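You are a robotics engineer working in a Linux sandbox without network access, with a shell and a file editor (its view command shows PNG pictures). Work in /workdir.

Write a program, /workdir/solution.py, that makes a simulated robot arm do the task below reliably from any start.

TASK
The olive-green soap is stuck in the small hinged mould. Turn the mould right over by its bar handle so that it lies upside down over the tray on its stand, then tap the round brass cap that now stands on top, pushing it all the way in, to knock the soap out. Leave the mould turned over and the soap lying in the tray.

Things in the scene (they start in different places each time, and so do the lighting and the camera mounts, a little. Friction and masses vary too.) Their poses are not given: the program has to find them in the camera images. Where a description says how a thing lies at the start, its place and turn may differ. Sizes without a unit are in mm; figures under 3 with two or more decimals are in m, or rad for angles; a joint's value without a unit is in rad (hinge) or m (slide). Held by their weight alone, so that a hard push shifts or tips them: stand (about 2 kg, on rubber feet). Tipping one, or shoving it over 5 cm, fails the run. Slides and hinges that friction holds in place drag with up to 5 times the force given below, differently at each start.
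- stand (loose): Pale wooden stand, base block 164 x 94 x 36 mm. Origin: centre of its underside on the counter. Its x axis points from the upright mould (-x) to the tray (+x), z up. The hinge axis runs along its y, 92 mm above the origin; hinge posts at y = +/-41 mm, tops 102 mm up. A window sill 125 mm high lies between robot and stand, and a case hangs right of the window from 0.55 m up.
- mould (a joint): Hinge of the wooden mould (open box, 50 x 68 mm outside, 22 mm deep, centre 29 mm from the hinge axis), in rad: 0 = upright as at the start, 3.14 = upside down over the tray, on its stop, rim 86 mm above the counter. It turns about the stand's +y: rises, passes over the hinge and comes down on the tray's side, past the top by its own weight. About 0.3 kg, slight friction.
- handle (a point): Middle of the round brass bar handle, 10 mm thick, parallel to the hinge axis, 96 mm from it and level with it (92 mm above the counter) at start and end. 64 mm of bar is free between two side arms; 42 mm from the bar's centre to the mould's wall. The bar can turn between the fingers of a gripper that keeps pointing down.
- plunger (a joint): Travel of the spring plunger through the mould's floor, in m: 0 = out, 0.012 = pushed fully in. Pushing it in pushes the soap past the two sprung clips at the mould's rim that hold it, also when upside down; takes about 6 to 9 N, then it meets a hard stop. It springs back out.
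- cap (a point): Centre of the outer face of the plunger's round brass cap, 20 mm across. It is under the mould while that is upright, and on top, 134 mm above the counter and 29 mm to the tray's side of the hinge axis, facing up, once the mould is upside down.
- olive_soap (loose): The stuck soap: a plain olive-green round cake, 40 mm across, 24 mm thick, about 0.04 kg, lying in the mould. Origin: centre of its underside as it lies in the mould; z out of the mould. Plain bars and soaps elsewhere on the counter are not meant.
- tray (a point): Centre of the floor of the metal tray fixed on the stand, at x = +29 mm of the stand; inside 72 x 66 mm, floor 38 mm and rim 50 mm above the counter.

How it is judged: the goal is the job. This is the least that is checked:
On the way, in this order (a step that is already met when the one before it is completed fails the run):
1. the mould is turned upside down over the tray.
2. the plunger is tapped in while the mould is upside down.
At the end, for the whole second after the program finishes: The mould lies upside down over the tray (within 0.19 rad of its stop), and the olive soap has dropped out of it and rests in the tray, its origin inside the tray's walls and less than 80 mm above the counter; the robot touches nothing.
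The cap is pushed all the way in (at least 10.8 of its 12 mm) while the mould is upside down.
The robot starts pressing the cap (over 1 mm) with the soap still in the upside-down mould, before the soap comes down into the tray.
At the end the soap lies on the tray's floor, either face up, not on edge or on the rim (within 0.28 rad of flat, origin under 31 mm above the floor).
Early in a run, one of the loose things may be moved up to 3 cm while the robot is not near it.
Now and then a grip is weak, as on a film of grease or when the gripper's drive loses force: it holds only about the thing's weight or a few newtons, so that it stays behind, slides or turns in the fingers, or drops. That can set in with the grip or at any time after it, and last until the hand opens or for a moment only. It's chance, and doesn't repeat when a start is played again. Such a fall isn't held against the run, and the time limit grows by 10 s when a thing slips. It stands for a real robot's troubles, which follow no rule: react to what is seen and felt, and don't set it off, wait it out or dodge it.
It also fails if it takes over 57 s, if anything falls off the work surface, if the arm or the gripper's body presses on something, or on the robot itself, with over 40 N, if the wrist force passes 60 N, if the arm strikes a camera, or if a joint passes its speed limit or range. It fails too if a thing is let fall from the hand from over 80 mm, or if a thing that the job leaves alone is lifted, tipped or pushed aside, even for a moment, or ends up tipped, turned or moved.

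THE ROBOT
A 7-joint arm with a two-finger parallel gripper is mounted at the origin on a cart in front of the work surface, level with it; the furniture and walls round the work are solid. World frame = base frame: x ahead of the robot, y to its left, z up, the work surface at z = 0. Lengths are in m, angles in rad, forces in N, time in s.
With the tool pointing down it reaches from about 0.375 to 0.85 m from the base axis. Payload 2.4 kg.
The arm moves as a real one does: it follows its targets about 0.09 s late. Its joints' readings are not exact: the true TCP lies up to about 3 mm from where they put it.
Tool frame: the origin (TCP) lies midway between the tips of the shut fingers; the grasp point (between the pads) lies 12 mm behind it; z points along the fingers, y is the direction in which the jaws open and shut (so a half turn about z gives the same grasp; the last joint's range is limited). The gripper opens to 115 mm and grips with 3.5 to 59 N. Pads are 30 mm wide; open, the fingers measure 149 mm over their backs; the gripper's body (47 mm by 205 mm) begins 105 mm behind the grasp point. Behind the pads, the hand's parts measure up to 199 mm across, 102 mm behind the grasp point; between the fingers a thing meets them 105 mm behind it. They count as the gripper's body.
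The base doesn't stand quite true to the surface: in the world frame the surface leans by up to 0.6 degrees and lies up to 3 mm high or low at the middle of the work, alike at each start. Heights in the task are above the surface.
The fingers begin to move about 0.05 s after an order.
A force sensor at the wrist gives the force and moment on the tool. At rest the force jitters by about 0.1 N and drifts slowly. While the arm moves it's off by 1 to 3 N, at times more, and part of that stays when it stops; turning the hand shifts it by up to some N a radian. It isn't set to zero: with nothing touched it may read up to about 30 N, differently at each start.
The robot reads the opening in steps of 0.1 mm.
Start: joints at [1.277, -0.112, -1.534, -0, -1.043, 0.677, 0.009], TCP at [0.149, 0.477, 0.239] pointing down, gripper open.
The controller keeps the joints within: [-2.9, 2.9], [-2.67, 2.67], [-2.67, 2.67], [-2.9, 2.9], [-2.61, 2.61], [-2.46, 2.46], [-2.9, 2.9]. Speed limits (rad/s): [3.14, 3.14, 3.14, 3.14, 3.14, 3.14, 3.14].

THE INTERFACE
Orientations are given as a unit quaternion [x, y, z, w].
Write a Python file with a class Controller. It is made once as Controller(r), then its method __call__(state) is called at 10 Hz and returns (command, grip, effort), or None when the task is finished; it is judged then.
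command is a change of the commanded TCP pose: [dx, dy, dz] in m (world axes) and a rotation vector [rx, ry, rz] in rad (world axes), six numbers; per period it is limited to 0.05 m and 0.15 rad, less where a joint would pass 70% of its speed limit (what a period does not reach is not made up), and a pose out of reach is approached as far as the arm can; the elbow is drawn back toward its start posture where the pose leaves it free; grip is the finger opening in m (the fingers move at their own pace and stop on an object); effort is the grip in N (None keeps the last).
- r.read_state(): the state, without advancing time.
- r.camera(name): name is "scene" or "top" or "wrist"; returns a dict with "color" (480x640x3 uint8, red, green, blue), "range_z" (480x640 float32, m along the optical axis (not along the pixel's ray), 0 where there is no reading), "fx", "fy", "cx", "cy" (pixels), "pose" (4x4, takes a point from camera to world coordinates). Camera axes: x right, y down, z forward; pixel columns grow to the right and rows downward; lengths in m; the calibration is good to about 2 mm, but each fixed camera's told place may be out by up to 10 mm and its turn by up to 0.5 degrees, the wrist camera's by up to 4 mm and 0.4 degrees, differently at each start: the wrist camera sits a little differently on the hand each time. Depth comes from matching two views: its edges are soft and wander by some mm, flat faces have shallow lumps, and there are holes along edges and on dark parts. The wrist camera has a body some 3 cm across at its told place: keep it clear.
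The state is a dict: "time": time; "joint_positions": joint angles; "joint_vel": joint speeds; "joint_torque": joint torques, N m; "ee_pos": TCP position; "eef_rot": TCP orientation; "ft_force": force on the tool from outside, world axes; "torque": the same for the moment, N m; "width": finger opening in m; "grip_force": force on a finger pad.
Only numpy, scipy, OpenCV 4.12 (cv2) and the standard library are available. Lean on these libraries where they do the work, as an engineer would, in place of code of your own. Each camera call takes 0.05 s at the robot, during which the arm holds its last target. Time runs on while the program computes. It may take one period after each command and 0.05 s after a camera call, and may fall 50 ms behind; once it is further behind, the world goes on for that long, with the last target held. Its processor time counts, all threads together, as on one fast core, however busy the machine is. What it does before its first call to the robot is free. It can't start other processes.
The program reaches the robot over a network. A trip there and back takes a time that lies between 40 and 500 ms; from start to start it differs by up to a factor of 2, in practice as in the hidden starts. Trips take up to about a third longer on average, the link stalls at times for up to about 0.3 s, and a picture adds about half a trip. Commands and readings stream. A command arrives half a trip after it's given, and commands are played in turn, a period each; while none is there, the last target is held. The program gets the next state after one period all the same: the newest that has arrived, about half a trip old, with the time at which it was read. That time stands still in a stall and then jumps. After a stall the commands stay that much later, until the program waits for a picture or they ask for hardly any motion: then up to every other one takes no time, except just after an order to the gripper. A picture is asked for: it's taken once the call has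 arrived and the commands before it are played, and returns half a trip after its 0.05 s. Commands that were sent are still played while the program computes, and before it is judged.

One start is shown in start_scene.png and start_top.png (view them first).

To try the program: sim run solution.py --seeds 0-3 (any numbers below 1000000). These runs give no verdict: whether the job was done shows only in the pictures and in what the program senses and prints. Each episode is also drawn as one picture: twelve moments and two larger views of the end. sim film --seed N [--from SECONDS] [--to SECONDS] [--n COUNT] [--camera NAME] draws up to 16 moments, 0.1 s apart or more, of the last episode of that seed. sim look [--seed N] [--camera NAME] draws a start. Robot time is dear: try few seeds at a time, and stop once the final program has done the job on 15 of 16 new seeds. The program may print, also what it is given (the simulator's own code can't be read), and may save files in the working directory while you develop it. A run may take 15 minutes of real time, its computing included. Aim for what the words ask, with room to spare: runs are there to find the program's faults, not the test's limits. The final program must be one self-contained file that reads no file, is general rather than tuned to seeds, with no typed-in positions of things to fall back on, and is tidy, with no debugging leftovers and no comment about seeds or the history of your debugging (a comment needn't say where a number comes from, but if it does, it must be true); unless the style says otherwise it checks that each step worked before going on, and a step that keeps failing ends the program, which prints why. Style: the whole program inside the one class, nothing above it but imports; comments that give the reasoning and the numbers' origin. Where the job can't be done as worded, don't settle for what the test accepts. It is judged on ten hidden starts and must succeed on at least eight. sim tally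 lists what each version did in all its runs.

View /workdir/start_scene.png

View /workdir/start_top.png

```bash
cd /workdir; ls -la; sim --help; sim run --help; sim look --help; sim film --help; nproc; python3 -V
```

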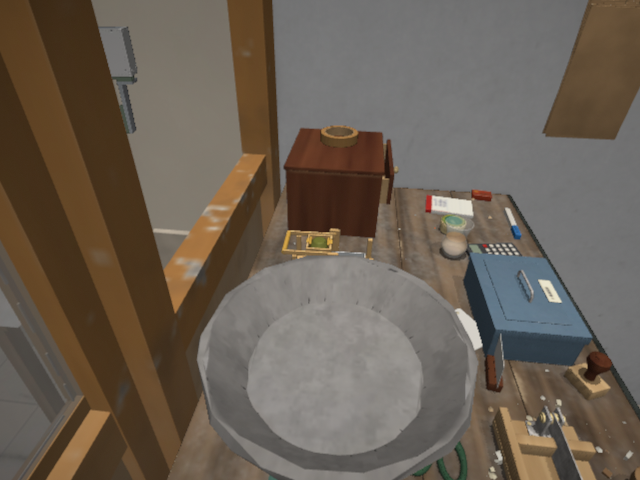

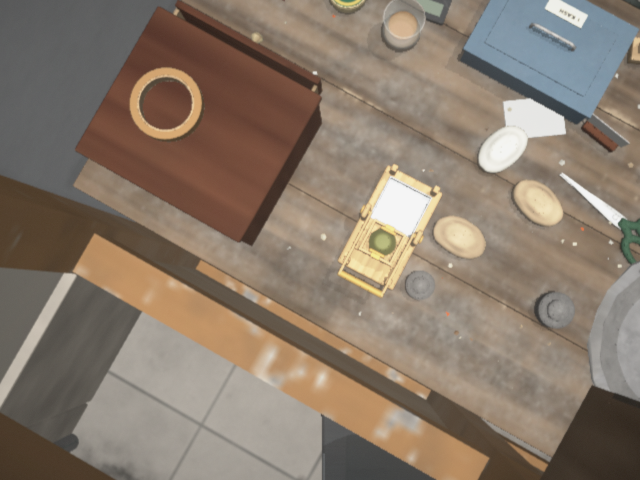

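```text
total 700
drwxr-xr-x  3 agent agent   4096 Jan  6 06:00 .
drwxr-xr-x 23 root  root    4096 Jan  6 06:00 ..
drwxr-xr-x  2 agent agent   4096 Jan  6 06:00 pics
-rw-r--r--  1 agent agent 315546 Jan  1  1970 start_scene.png
-rw-r--r--  1 agent agent 384374 Jan  1  1970 start_top.png
usage: sim [-h] {run,look,film,tally} ...

positional arguments:
  {run,look,film,tally}

options:
  -h, --help            show this help message and exit
usage: sim run [-h] [--seeds SEEDS] [--film] program

positional arguments:
  program

options:
  -h, --help     show this help message and exit
  --seeds SEEDS
  --film
usage: sim look [-h] [--seed SEED] [--camera CAMERA]

options:
  -h, --help       show this help message and exit
  --seed SEED
  --camera CAMERA
usage: sim film [-h] [--seed SEED] [--from START] [--to STOP] [--n N]
                [--camera CAMERA]

options:
  -h, --help       show this help message and exit
  --seed SEED
  --from START
  --to STOP
  --n N
  --camera CAMERA
4
Python 3.13.15
```

```bash
cd /workdir; for s in 1 2 3 4 5 6; do sim look --seed $s --camera top; done; sim look --seed 1 --camera wrist;  sim look --seed 1; ls pics; sim tally; python3 -c "import matplotlib" 
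```

```text
picture: /workdir/pics/look_1.png
picture: /workdir/pics/look_2.png
picture: /workdir/pics/look_3.png
picture: /workdir/pics/look_4.png
picture: /workdir/pics/look_5.png
picture: /workdir/pics/look_6.png
picture: /workdir/pics/look_7.png
picture: /workdir/pics/look_8.png
look_1.png
look_2.png
look_3.png
look_4.png
look_5.png
look_6.png
look_7.png
look_8.png
no runs yet
Traceback (most recent call last):
  File "<string>", line 1, in <module>
    import matplotlib
ModuleNotFoundError: No module named 'matplotlib'
```

```bash
cd /workdir; python3 -c "
import cv2,numpy as np
I=[cv2.imread(f'pics/look_{i}.png') for i in range(1,9)]
print([i.shape for i in I])
cv2.imwrite('m.png',np.vstack([np.hstack(I[:3]),np.hstack(I[3:6]),np.hstack(I[6:8]+[I[7]*0])]))"
```

View /workdir/m.png

```text
[(480, 640, 3), (480, 640, 3), (480, 640, 3), (480, 640, 3), (480, 640, 3), (480, 640, 3), (480, 640, 3), (480, 640, 3)]
```

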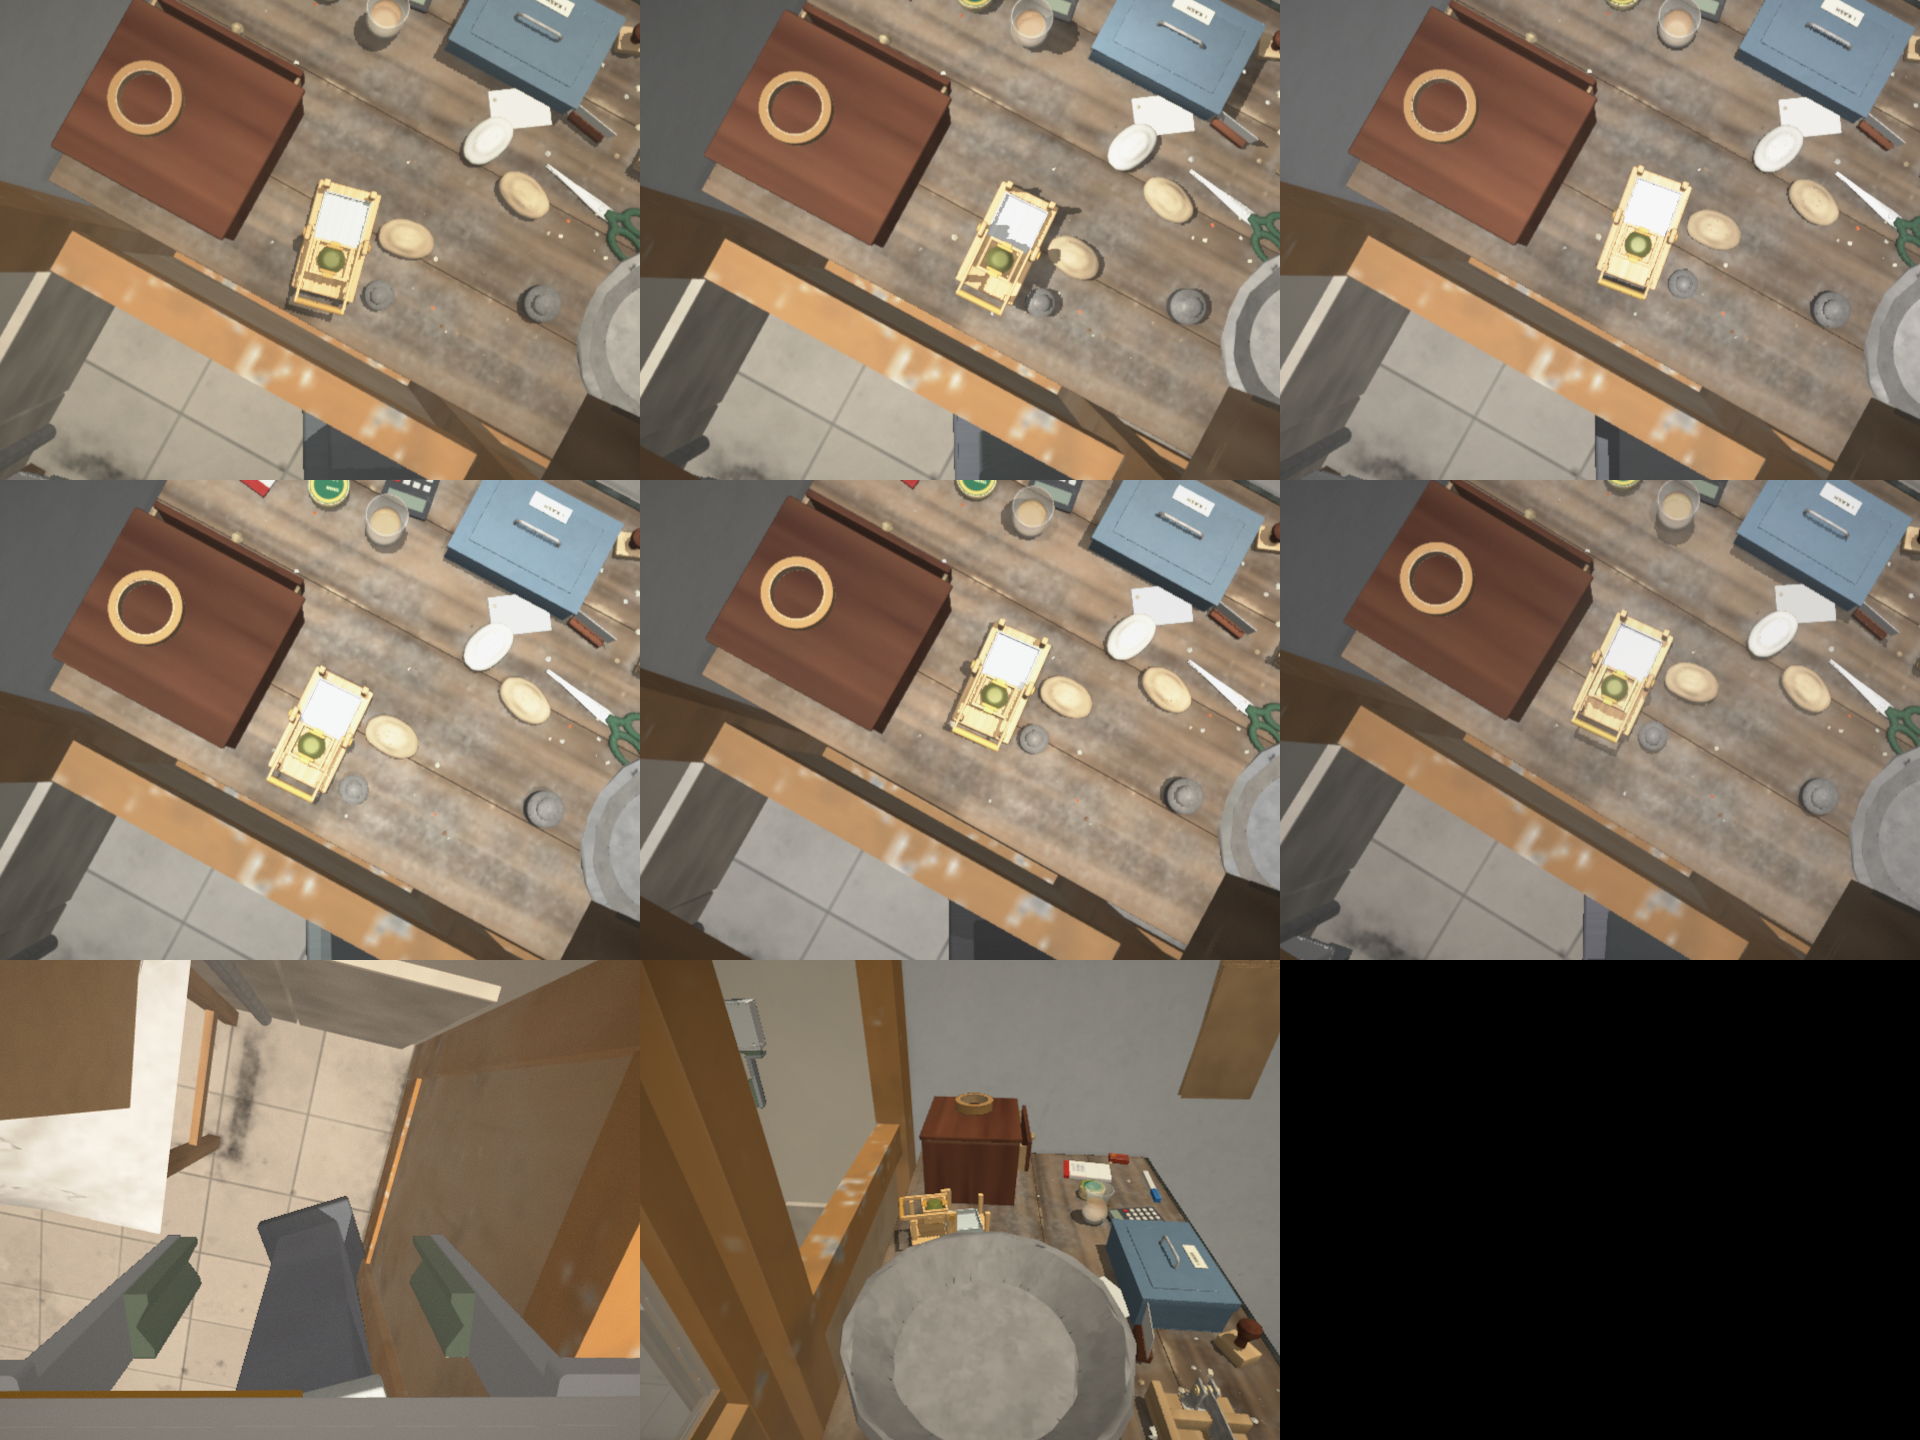

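```bash
cd /workdir; mkdir -p d; cat > probe.py <<'E'
import numpy as np, pickle
class Controller:
    def __init__(s,r):
        s.r=r
    def __call__(s,st):
        print(st)
        d={n:s.r.camera(n) for n in('top','scene','wrist')}
        d['st']=st
        print(s.r.read_state()['time'])
        for n in('top','scene','wrist'): print(n,{k:v for k,v in d[n].items() if k not in('color','range_z')})
        pickle.dump(d,open('d/p0.pk','wb'))
        return None
E
sim run probe.py --seeds 1; ls d
```

```text
seed 1: ran (1.87 s, 0.12 s of it while the program computed)
  peaks (forces smoothed over 0.04 s; joint_speed as a share of its limit): {'wrist_N': 1.11, 'joint_speed': 0.01}
  printed:
    {'time': 0.0, 'joint_positions': array([ 1.27679431e+00, -1.06707276e-01, -1.54428292e+00,  2.44862932e-04,
           -1.04538903e+00,  6.76777462e-01,  8.79528548e-03]), 'joint_vel': array([-0.0032402 ,  0.01994278, -0.02520676,  0.00410122, -0.00925542,
            0.00514382,  0.0007049 ]), 'joint_torque': array([ 1.50382511e-01, -3.34944159e+01,  3.90719187e+01, -4.25333288e+00,
            2.77413378e+00,  9.53632245e-02,  6.65368352e-03]), 'ee_pos': array([0.14726017, 0.47158874, 0.23004369]), 'eef_rot': array([-0.59236135,  0.80562129, -0.00534263, -0.00733618]), 'ft_force': array([ 1.17692809, -7.59250952, -3.43241454]), 'torque': array([ 0.01687119, -0.05116217,  0.09136815]), 'grip_force': 0.0, 'width': 0.11529}
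    0.5333
    top {'fx': 927.0512522882655, 'fy': 927.0512522882655, 'cx': 332.3201891942337, 'cy': 240.060511991098, 'pose': array([[-0.01919476, -0.99922222,  0.03444587,  0.46085042],
           [-0.9997715 ,  0.01885833, -0.01006518,  0.13394405],
           [ 0.00940776, -0.0346312 , -0.99935588,  1.38991666],
           [ 0.        ,  0.        ,  0.        ,  1.        ]])}
    scene {'fx': 396.10672764200734, 'fy': 396.10672764200734, 'cx': 318.883361287826, 'cy': 239.05663506425853, 'pose': array([[ 0.90351368, -0.23642297,  0.3574454 ,  0.24842496],
           [-0.42853639, -0.50702885,  0.74784912, -0.51148054],
           [ 0.00442642, -0.82887027, -0.55942334,  0.55501315],
           [ 0.        ,  0.        ,  0.        ,  1.        ]])}
    wrist {'fx': 383.06426717367475, 'fy': 383.06426717367475, 'cx': 319.19609102098997, 'cy': 242.18953647117962, 'pose': array([[ 0.95473559, -0.28533234, -0.08405603,  0.17839539],
           [-0.29745023, -0.91407445, -0.27566513,  0.55436072],
           [ 0.00182271,  0.28818979, -0.95757157,  0.42065107],
           [ 0.        ,  0.        ,  0.        ,  1.        ]])}
1 run
p0.pk
```

```bash
cd /workdir; cat > u.py <<'E'
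import numpy as np, pickle, cv2
def cloud(c):
    z=c['range_z'];v,u=np.mgrid[:480,:640]
    P=np.stack([(u-c['cx'])/c['fx']*z,(v-c['cy'])/c['fy']*z,z],-1)@c['pose'][:3,:3].T+c['pose'][:3,3]
    return P,z>0
E
python3 -c "
from u import *
d=pickle.load(open('d/p0.pk','rb'))
S=500;N=900
H=np.full((N,N),-1.);C=np.zeros((N,N,3),np.uint8)
Ps=[];Cs=[]
for n in('top','scene','wrist'):
    P,m=cloud(d[n]);Ps.append(P[m]);Cs.append(d[n]['color'][m])
P=np.vstack(Ps);c=np.vstack(Cs);o=np.argsort(P[:,2]);P=P[o];c=c[o]
i=((1.4-P[:,0])*S).astype(int);j=((1.0-P[:,1])*S).astype(int);k=(i>=0)&(i<N)&(j>=0)&(j<N)
H[i[k],j[k]]=P[k,2];C[i[k],j[k]]=c[k][:,::-1]
h=cv2.applyColorMap(np.clip((H+.1)/.9*255,0,255).astype(np.uint8),cv2.COLORMAP_TURBO)
for im in(h,C):
  for x in np.arange(-.4,1.41,.2):
    cv2.line(im,(0,int((1.4-x)*S)),(N,int((1.4-x)*S)),(255,255,255));cv2.putText(im,'%.1f'%x,(0,int((1.4-x)*S)),0,.5,(255,255,255))
  for y in np.arange(-.8,1.01,.2):
    cv2.line(im,(int((1-y)*S),0),(int((1-y)*S),N),(255,255,255));cv2.putText(im,'%.1f'%y,(int((1-y)*S),12),0,.5,(255,255,255))
cv2.imwrite('m.png',np.hstack([C,h]))
P,m=cloud(d['top']);a=d['top']['color'][160:330,260:430,::-1];b=cv2.applyColorMap(np.clip(P[160:330,260:430,2]/.12*255,0,255).astype(np.uint8),cv2.COLORMAP_TURBO)*m[160:330,260:430,None]
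cv2.imwrite('m2.png',cv2.resize(np.hstack([a,b]),None,fx=5,fy=5,interpolation=cv2.INTER_CUBIC))
"
```

View /workdir/m.png

View /workdir/m2.png

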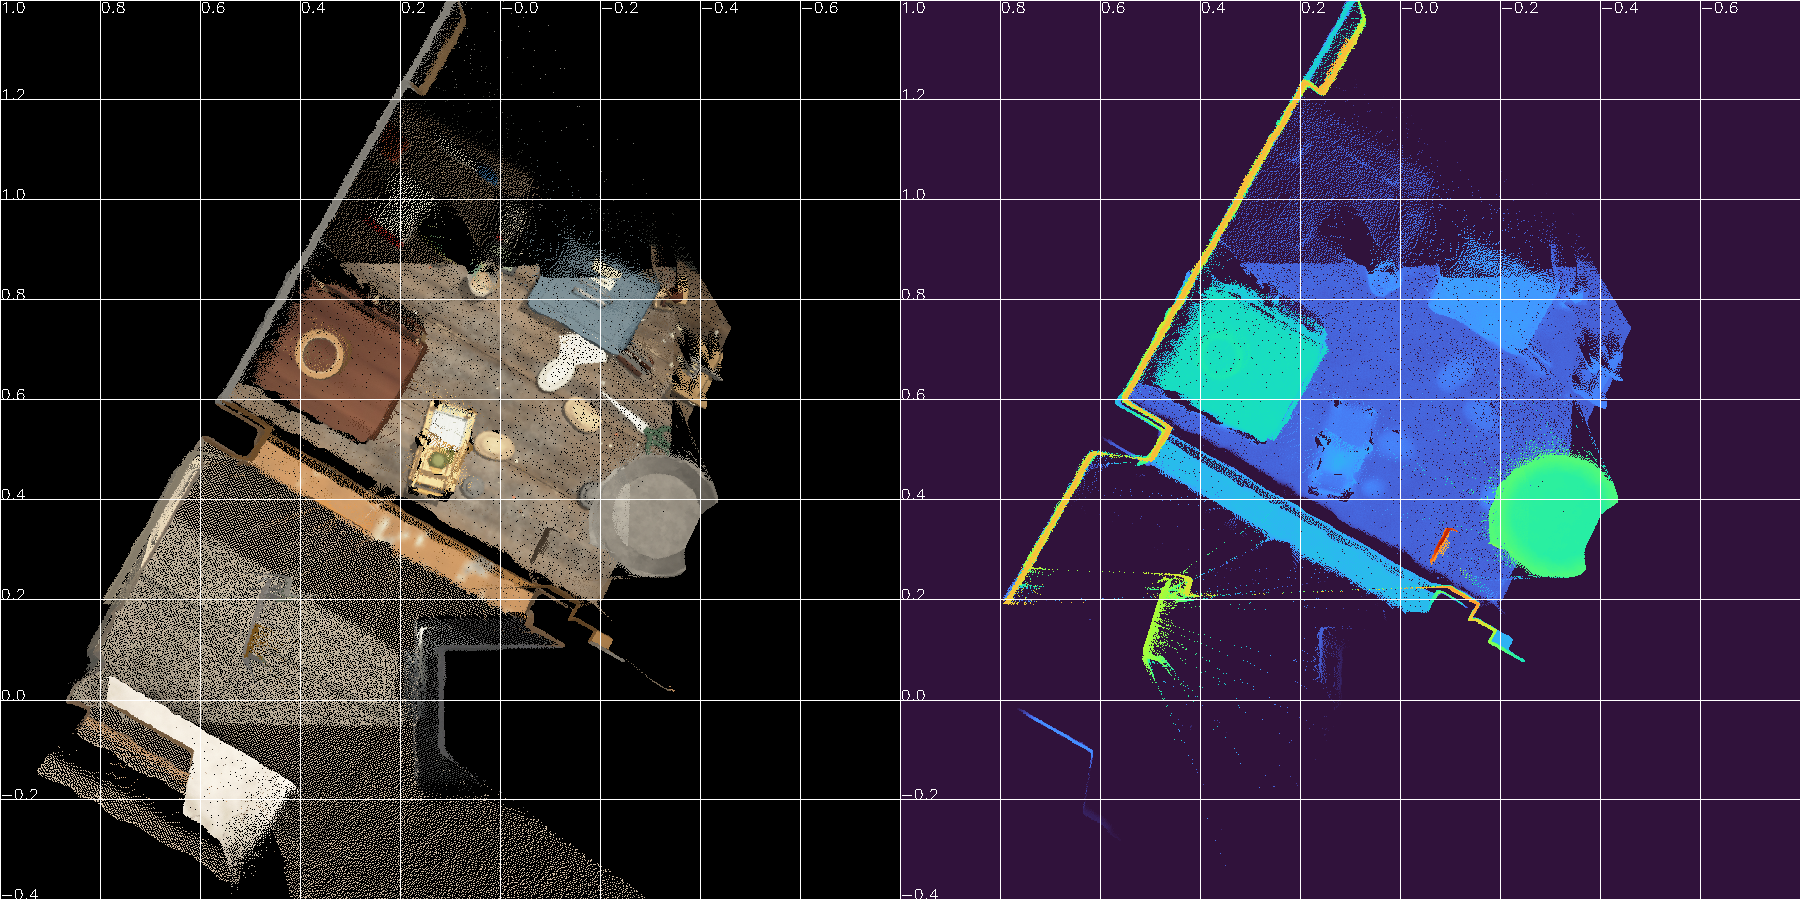

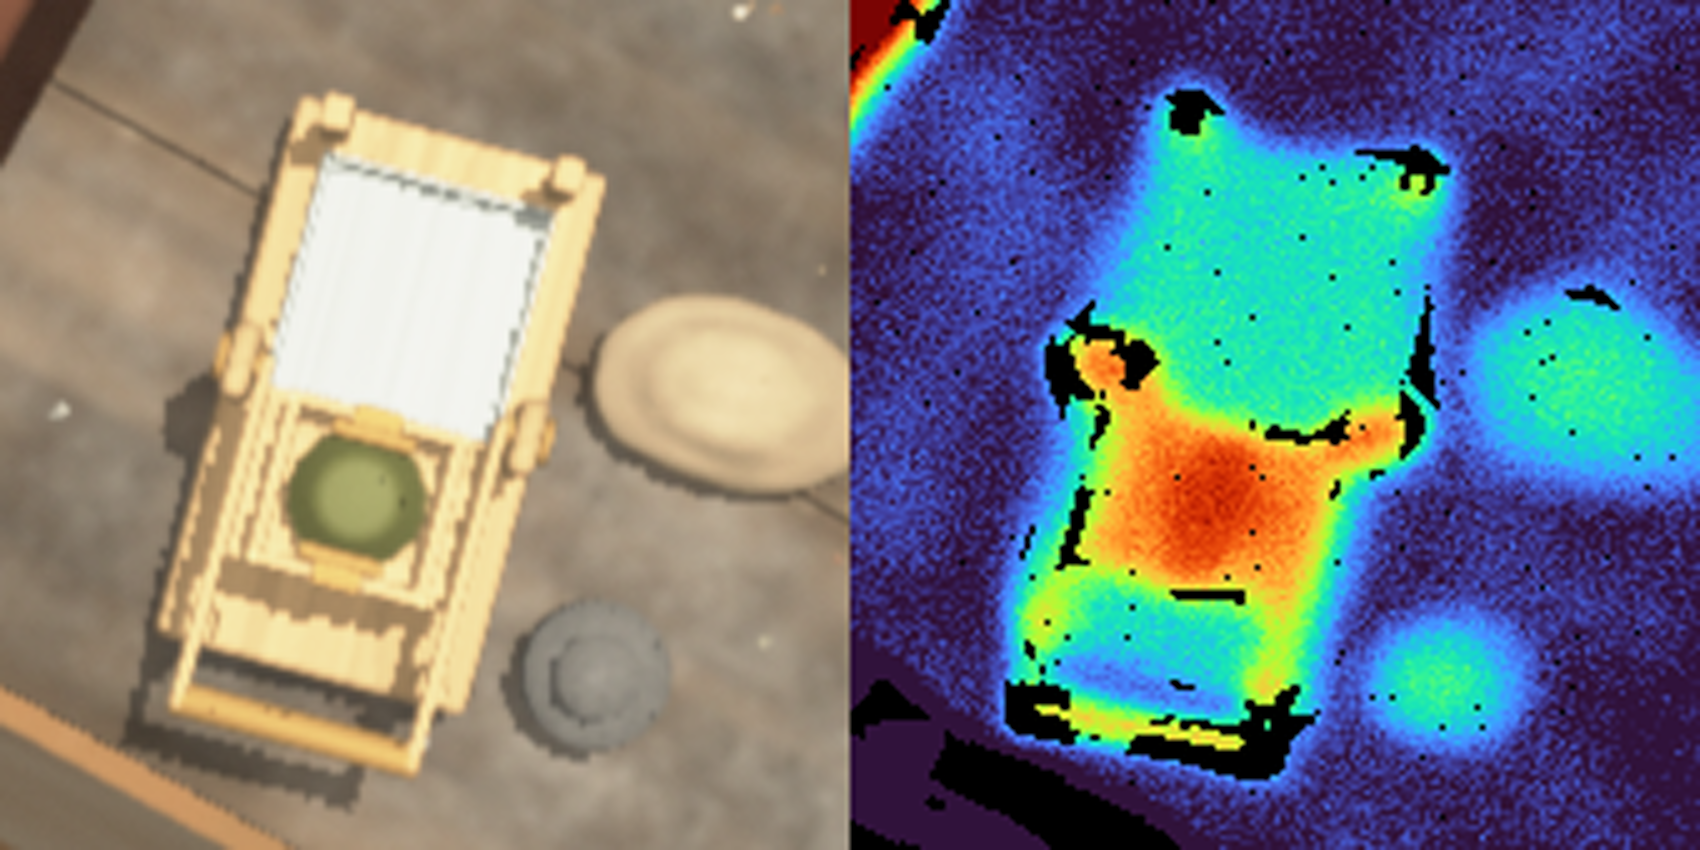

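```bash
cd /workdir; cat > probe.py <<'E'
import numpy as np, pickle
from scipy.spatial.transform import Rotation as R
class Controller:
    def __init__(s,r):
        s.r=r; s.g=s.run(); s.w=.115; s.log=[]; s.im=[]
    def __call__(s,st):
        s.st=st
        c=next(s.g,None)
        if c is None:
            pickle.dump((s.log,s.im),open('d/p1.pk','wb')); return None
        s.log.append((st,s.p.copy()))
        return c,s.w,20
    def mv(s,p,yaw,T):
        n=int(T*10);p0=s.p.copy();p=np.array(p)
        c,sn=np.cos(yaw),np.sin(yaw)
        Rt=R.from_matrix(np.array([[sn,-c,0],[-c,-sn,0],[0,0,-1]]).T)
        rv=(Rt*s.R.inv()).as_rotvec();s.R=Rt
        u=np.linspace(0,1,n+1);u=u*u*(3-2*u)
        for d in np.diff(u):
            s.p=s.p+d*(p-p0)
            yield np.r_[d*(p-p0),d*rv]
        for i in range(12): yield np.zeros(6)
        s.im.append((s.r.camera('wrist'),s.r.read_state()))
        print(p,s.st['ee_pos'].round(4),(R.from_quat(s.st['eef_rot'])*Rt.inv()).as_rotvec().round(4),s.st['joint_positions'].round(2),s.st['ft_force'].round(1),s.st['width'])
    def run(s):
        s.p=s.st['ee_pos'].copy();s.R=R.from_quat(s.st['eef_rot'])
        for i in range(8): yield np.zeros(6)
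        y=-.25
        yield from s.mv([.47,.11,.25],y,3)
        s.im.append((s.r.camera('scene'),0));s.im.append((s.r.camera('top'),0))
        yield from s.mv([.47,.09,.16],y,1)
        s.w=.034
        yield from s.mv([.41,.135,.15],y,1)
        s.w=0
        yield from s.mv([.41,.135,.17],y,1)
        s.im.append((s.r.camera('scene'),0))
E
sim run probe.py --seeds 1; python3 -c "
from u import *
log,im=pickle.load(open('d/p1.pk','rb'))
for i,(st,p) in enumerate(log): print(i,round(st['time'],2),(p*1e3).round(1),(st['ee_pos']*1e3).round(1),st['ft_force'].round(1),st['width'],round(st['grip_force'],1))
I=[c['color'][...,::-1] for c,_ in im]
cv2.imwrite('m.png',np.vstack([np.hstack([I[0],I[1],I[2]]),np.hstack([I[4],I[5],I[6]])]))
c=im[3][0];P,m=cloud(c)
b=cv2.applyColorMap(np.clip(P[...,2]/.2*255,0,255).astype(np.uint8),cv2.COLORMAP_TURBO)*m[...,None]
cv2.imwrite('m2.png',cv2.resize(np.hstack([I[3],b]),None,fx=1.5,fy=1.5,interpolation=cv2.INTER_CUBIC))
"; ls pics
```

View /workdir/m.png

View /workdir/m2.png

```text
seed 1: ran (13.93 s)
  peaks (forces smoothed over 0.04 s; joint_speed as a share of its limit): {'wrist_N': 1.34, 'joint_speed': 0.19}
  printed:
    [0.47 0.11 0.25] [0.4718 0.1156 0.2585] [ 0.0175 -0.0043 -0.0001] [ 0.23 -0.16 -1.54  0.02 -1.07  0.69 -1.08] [ 0.9 -7.8 -3.9] 0.115046
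    [0.47 0.09 0.16] [0.472  0.0957 0.1685] [ 0.0176 -0.005  -0.    ] [ 0.19 -0.16 -1.71  0.02 -1.03  0.56 -1.13] [ 1.4 -7.5 -3.7] 0.115046
    [0.41  0.135 0.15 ] [0.412  0.1408 0.1586] [ 0.0178 -0.0051 -0.    ] [ 0.32 -0.29 -1.83  0.02 -1.08  0.51 -1.  ] [ 1.1 -7.6 -3.7] 0.034038
    [0.41  0.135 0.17 ] [0.4117 0.1407 0.1784] [ 0.0175 -0.0044  0.0001] [ 0.32 -0.3  -1.8   0.02 -1.09  0.54 -1.  ] [ 1.3 -7.6 -3.9] 0.000488
seed 1 drawn, picture: /workdir/pics/film_2_1.png
1 run
0 0.0 [147.3 471.6 230. ] [147.3 471.6 230. ] [ 1.2 -7.6 -3.4] 0.11529 0.0
1 0.07 [147.3 471.6 230. ] [147.  470.9 229.1] [ 1.2 -7.8 -4.8] 0.11529 0.0
2 0.16 [147.3 471.6 230. ] [147.4 471.8 230.3] [ 1.1 -6.9 -2.6] 0.115046 0.0
3 0.26 [147.3 471.6 230. ] [147.2 470.9 229.2] [ 1.  -7.8 -4.7] 0.115046 0.0
4 0.38 [147.3 471.6 230. ] [147.5 471.5 230. ] [ 0.9 -7.6 -3.7] 0.115046 0.0
5 0.47 [147.3 471.6 230. ] [147.3 471.2 229.5] [ 1.2 -7.3 -3.9] 0.115046 0.0
6 0.57 [147.3 471.6 230. ] [147.4 471.4 229.9] [ 1.4 -7.2 -3. ] 0.115046 0.0
7 0.68 [147.3 471.6 230. ] [147.4 471.2 229.6] [ 1.  -7.6 -4.2] 0.115046 0.0
8 0.76 [148.3 470.4 230.1] [147.4 471.4 229.9] [ 1.1 -7.4 -4. ] 0.115046 0.0
9 0.88 [151.4 467.  230.3] [147.4 471.3 229.7] [ 0.9 -7.7 -3.9] 0.115046 0.0
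10 0.97 [156.3 461.5 230.6] [147.4 471.3 229.8] [ 1.3 -7.6 -4. ] 0.115046 0.0
11 1.07 [162.9 454.  231. ] [149.3 470.7 231.6] [-0.  -7.5 -4.1] 0.115046 0.0
12 1.17 [171.2 444.8 231.5] [154.3 470.2 236.8] [-0.1 -7.5 -4.5] 0.115046 0.0
13 1.27 [180.8 434.  232.1] [160.5 464.2 239. ] [ 1.4 -6.7 -3.4] 0.115046 0.0
14 1.38 [191.8 421.7 232.8] [168.9 454.7 239.6] [ 1.8 -6.6 -3.2] 0.115046 0.0
15 1.47 [203.9 408.2 233.5] [177.3 445.6 240.4] [ 1.4 -6.3 -4.9] 0.115046 0.0
16 1.57 [217.  393.5 234.4] [187.8 434.1 241.2] [ 0.7 -6.6 -4.3] 0.115046 0.0
17 1.68 [230.9 377.8 235.2] [199.3 421.3 242.1] [-1.1 -6.1 -3.6] 0.115046 0.0
18 1.77 [245.6 361.4 236.1] [212.  407.1 242.8] [-0.2 -6.9 -4. ] 0.115046 0.0
19 1.88 [260.9 344.3 237.1] [225.6 391.9 243.9] [ 1.3 -6.3 -1.6] 0.115046 0.0
20 1.98 [276.5 326.7 238. ] [240.  375.9 244.9] [ 0.9 -6.6 -3.3] 0.115046 0.0
21 2.08 [292.5 308.8 239. ] [255.1 359.  245.9] [ 2.2 -7.  -3.9] 0.115046 0.0
22 2.17 [308.6 290.8 240. ] [269.4 342.9 246.9] [ 2.2 -6.5 -4.9] 0.115046 0.0
23 2.27 [324.7 272.7 241. ] [285.4 325.  247.9] [ 2.6 -7.4 -2.8] 0.115046 0.0
24 2.37 [340.7 254.8 242. ] [301.6 306.6 248.9] [ 2.  -6.8 -2.9] 0.115046 0.0
25 2.48 [356.4 237.3 243. ] [319.3 286.9 250. ] [ 1.2 -7.7 -4.2] 0.115046 0.0
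26 2.58 [371.6 220.2 243.9] [334.8 268.5 249.9] [ 1.8 -5.7 -4.6] 0.115046 0.0
27 2.67 [386.3 203.7 244.8] [348.1 251.3 250.3] [ 0.9 -7.5 -1.8] 0.115046 0.0
28 2.77 [400.3 188.1 245.7] [364.3 232.  251.7] [ 0.3 -7.8 -1.9] 0.115046 0.0
29 2.87 [413.4 173.4 246.5] [377.6 216.5 252.4] [ 1.6 -6.5 -4.2] 0.115046 0.0
30 2.98 [425.5 159.9 247.2] [393.1 199.  253.4] [-0.5 -7.6 -4.2] 0.115046 0.0
31 3.07 [436.4 147.6 247.9] [405.4 185.  254.1] [ 0.4 -8.  -4.3] 0.115046 0.0
32 3.17 [446.1 136.8 248.5] [418.  170.6 254.8] [ 1.2 -7.6 -3.5] 0.115046 0.0
33 3.27 [454.3 127.6 249. ] [430.4 156.5 255.5] [ 2.1 -7.2 -4.8] 0.115046 0.0
34 3.38 [461.  120.1 249.4] [440.7 144.8 256. ] [ 0.9 -8.2 -4.6] 0.115046 0.0
35 3.47 [465.9 114.6 249.7] [448.9 135.7 256.6] [ 1.  -7.9 -3.5] 0.115046 0.0
36 3.58 [468.9 111.2 249.9] [458.  127.9 257.4] [ 1.  -7.8 -4.8] 0.115046 0.0
37 3.67 [470. 110. 250.] [463.9 122.5 257.7] [ 0.8 -7.7 -4.6] 0.115046 0.0
38 3.76 [470. 110. 250.] [468.1 118.5 257.9] [ 2.2 -7.7 -4.5] 0.115046 0.0
39 3.88 [470. 110. 250.] [471.  115.9 258.1] [ 1.2 -7.5 -4.4] 0.115046 0.0
40 3.97 [470. 110. 250.] [471.6 115.6 258.3] [ 1.3 -7.6 -4.1] 0.115046 0.0
41 4.08 [470. 110. 250.] [471.6 115.8 258.5] [ 1.1 -7.3 -3.9] 0.115046 0.0
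42 4.17 [470. 110. 250.] [471.6 115.8 258.4] [ 1.  -7.4 -4. ] 0.115046 0.0
43 4.27 [470. 110. 250.] [471.7 115.8 258.5] [ 1.2 -7.5 -3.8] 0.115046 0.0
44 4.38 [470. 110. 250.] [471.7 115.8 258.5] [ 1.2 -7.4 -3.8] 0.115046 0.0
45 4.47 [470. 110. 250.] [471.8 115.8 258.5] [ 1.1 -7.3 -4. ] 0.115046 0.0
46 4.58 [470. 110. 250.] [471.8 115.8 258.5] [ 1.3 -7.5 -3.9] 0.115046 0.0
47 4.67 [470. 110. 250.] [471.8 115.8 258.5] [ 1.  -7.6 -4. ] 0.115046 0.0
48 4.78 [470. 110. 250.] [471.8 115.8 258.5] [ 1.  -7.4 -3.9] 0.115046 0.0
49 4.87 [470. 110. 250.] [471.8 115.7 258.7] [ 1.2 -7.6 -3.8] 0.115046 0.0
50 4.97 [470.  109.4 247.5] [471.8 115.6 258.5] [ 0.9 -7.8 -3.9] 0.115046 0.0
51 5.5 [470.  107.9 240.6] [471.9 115.5 258.5] [ 1.1 -7.6 -3.7] 0.115046 0.0
52 5.59 [470.  105.7 230.6] [472.1 115.4 258.6] [ 1.2 -7.3 -3.9] 0.115046 0.0
53 5.7 [470.  103.  218.3] [473.6 114.5 255.4] [ 0.9 -7.7 -3. ] 0.115046 0.0
54 5.79 [470. 100. 205.] [472.4 112.5 244.8] [ 1.1 -7.1 -4.5] 0.115046 0.0
55 5.88 [470.   97.  191.7] [471.7 110.1 233.1] [ 1.  -7.5 -4. ] 0.115046 0.0
56 5.99 [470.   94.3 179.4] [471.3 107.2 219.4] [-0.3 -8.7 -3.6] 0.115046 0.0
57 6.09 [470.   92.1 169.4] [471.6 104.2 206.3] [ 1.6 -7.  -3.4] 0.115046 0.0
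58 6.19 [470.   90.6 162.5] [471.2 101.3 193.8] [ 1.  -6.3 -3.9] 0.115046 0.0
59 6.3 [470.  90. 160.] [471.6  98.7 182.8] [ 1.6 -7.7 -4.8] 0.115046 0.0
60 6.39 [470.  90. 160.] [471.8  97.  175.8] [ 0.8 -7.1 -4.2] 0.115046 0.0
61 6.49 [470.  90. 160.] [472.   95.9 171.4] [ 1.4 -8.1 -4.6] 0.115046 0.0
62 6.59 [470.  90. 160.] [472.1  95.7 169.7] [ 1.3 -7.6 -4.2] 0.115046 0.0
63 6.69 [470.  90. 160.] [472.4  95.7 169.5] [ 1.3 -7.7 -3.3] 0.115046 0.0
64 6.8 [470.  90. 160.] [472.1  95.7 169. ] [ 1.2 -7.4 -4.2] 0.115046 0.0
65 6.9 [470.  90. 160.] [472.1  95.7 168.8] [ 1.4 -7.6 -3.8] 0.115046 0.0
66 6.98 [470.  90. 160.] [472.1  95.7 168.7] [ 1.4 -7.6 -3.8] 0.115046 0.0
67 7.09 [470.  90. 160.] [472.1  95.7 168.7] [ 1.5 -7.5 -3.7] 0.115046 0.0
68 7.2 [470.  90. 160.] [472.1  95.7 168.6] [ 1.4 -7.6 -3.7] 0.115046 0.0
69 7.29 [470.  90. 160.] [472.1  95.7 168.6] [ 1.5 -7.7 -3.7] 0.115046 0.0
70 7.39 [470.  90. 160.] [472.1  95.7 168.6] [ 1.4 -7.6 -3.7] 0.115046 0.0
71 7.49 [470.  90. 160.] [472.1  95.7 168.6] [ 1.4 -7.6 -3.7] 0.115046 0.0
72 7.6 [468.3  91.3 159.7] [472.   95.7 168.5] [ 1.4 -7.5 -3.7] 0.115046 0.0
73 7.85 [463.8  94.7 159. ] [471.8  95.6 168.3] [ 1.3 -7.5 -3.6] 0.115046 0.0
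74 7.94 [457.   99.7 157.8] [471.2  95.5 167.6] [ 1.9 -7.9 -2.5] 0.109068 0.0
75 8.04 [448.9 105.8 156.5] [468.3  96.4 165. ] [ 0.7 -7.9 -5. ] 0.09759999999999999 0.0
76 8.14 [440.  112.5 155. ] [463.8 100.7 165. ] [ 2.  -8.2 -3.1] 0.08527799999999999 0.0
77 8.25 [431.1 119.2 153.5] [455.3 107.7 164.9] [ 0.2 -7.4 -4. ] 0.071858 0.0
78 8.34 [423.  125.3 152.2] [448.  113.6 164.3] [ 1.6 -8.8 -4. ] 0.060511999999999996 0.0
79 8.45 [416.2 130.3 151. ] [438.  121.4 163. ] [ 2.1 -7.5 -4.2] 0.04697 0.0
80 8.54 [411.7 133.7 150.3] [429.9 127.5 161.8] [ 0.7 -6.7 -4.6] 0.036844 0.0
81 8.65 [410. 135. 150.] [421.6 133.9 160.5] [ 0.5 -7.3 -3.8] 0.034282 0.0
82 8.75 [410. 135. 150.] [415.8 138.3 159.5] [ 1.5 -7.5 -3.9] 0.034038 0.0
83 8.85 [410. 135. 150.] [412.4 140.8 158.9] [ 1.  -7.8 -3.7] 0.034038 0.0
84 8.93 [410. 135. 150.] [411.7 141.4 158.6] [ 0.6 -7.4 -3.9] 0.034038 0.0
85 9.04 [410. 135. 150.] [411.8 141.2 158.6] [ 1.2 -7.8 -3.9] 0.034038 0.0
86 9.15 [410. 135. 150.] [411.8 141.2 158.6] [ 1.3 -7.9 -3.6] 0.034038 0.0
87 9.23 [410. 135. 150.] [411.8 141.3 158.6] [ 1.4 -7.6 -3.5] 0.034038 0.0
88 9.34 [410. 135. 150.] [411.8 141.2 158.6] [ 1.  -7.7 -3.7] 0.034038 0.0
89 9.45 [410. 135. 150.] [412.  141.  158.6] [ 1.2 -7.6 -3.6] 0.034038 0.0
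90 9.55 [410. 135. 150.] [411.9 140.9 158.6] [ 1.3 -7.6 -3.7] 0.034038 0.0
91 9.65 [410. 135. 150.] [412.  140.8 158.6] [ 1.3 -7.7 -3.7] 0.034038 0.0
92 9.74 [410. 135. 150.] [412.  140.8 158.6] [ 1.3 -7.6 -3.4] 0.034038 0.0
93 9.84 [410. 135. 150.] [412.  140.8 158.6] [ 1.2 -7.6 -3.5] 0.034038 0.0
94 9.95 [410.  135.  150.6] [412.  140.8 158.6] [ 1.1 -7.6 -3.7] 0.034038 0.0
95 10.21 [410.  135.  152.1] [411.7 140.7 158.3] [ 1.2 -7.7 -3.5] 0.034038 0.0
96 10.29 [410.  135.  154.3] [411.8 140.7 158.3] [ 1.5 -7.8 -3.6] 0.029036 0.0
97 10.4 [410. 135. 157.] [411.7 140.7 158.3] [ 1.6 -7.5 -3.8] 0.016592 0.0
98 10.5 [410. 135. 160.] [410.2 140.2 158.5] [ 1.7 -7.7 -4.3] 0.004392 0.0
99 10.61 [410. 135. 163.] [410.4 140.2 162. ] [ 2.  -7.8 -4.3] 0.000488 0.0
100 10.71 [410.  135.  165.7] [411.5 140.6 165.8] [ 1.3 -7.9 -3.3] 0.000488 0.0
101 10.8 [410.  135.  167.9] [411.5 140.6 168.9] [ 0.6 -6.9 -4.1] 0.000488 0.0
102 10.9 [410.  135.  169.4] [411.8 140.7 172.2] [ 1.5 -7.3 -3.3] 0.000488 0.0
103 11.01 [410. 135. 170.] [411.9 140.7 175.1] [ 1.  -7.8 -3.9] 0.000488 0.0
104 11.11 [410. 135. 170.] [411.9 140.7 177.1] [ 1.1 -7.6 -3.5] 0.000488 0.0
105 11.21 [410. 135. 170.] [411.9 140.7 178.2] [ 1.3 -7.7 -3.5] 0.000488 0.0
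106 11.31 [410. 135. 170.] [411.8 140.7 178.5] [ 1.2 -7.6 -3.9] 0.000488 0.0
107 11.4 [410. 135. 170.] [411.7 140.7 178.4] [ 1.4 -7.7 -4. ] 0.000488 0.0
108 11.5 [410. 135. 170.] [411.8 140.7 178.4] [ 1.3 -7.8 -4. ] 0.000488 0.0
109 11.61 [410. 135. 170.] [411.8 140.7 178.4] [ 1.1 -7.7 -3.9] 0.000488 0.0
110 11.71 [410. 135. 170.] [411.8 140.7 178.4] [ 1.4 -7.8 -4. ] 0.000488 0.0
111 11.8 [410. 135. 170.] [411.8 140.7 178.4] [ 1.3 -7.8 -3.9] 0.000488 0.0
112 11.9 [410. 135. 170.] [411.8 140.7 178.4] [ 1.3 -7.6 -3.8] 0.000488 0.0
113 12.0 [410. 135. 170.] [411.8 140.7 178.4] [ 1.5 -8.  -4.1] 0.000488 0.0
114 12.1 [410. 135. 170.] [411.8 140.7 178.4] [ 1.4 -7.7 -4.1] 0.000488 0.0
115 12.21 [410. 135. 170.] [411.8 140.7 178.4] [ 1.3 -7.7 -3.9] 0.000488 0.0
film_2_1.png
look_1.png
look_2.png
look_3.png
look_4.png
look_5.png
look_6.png
look_7.png
look_8.png
```

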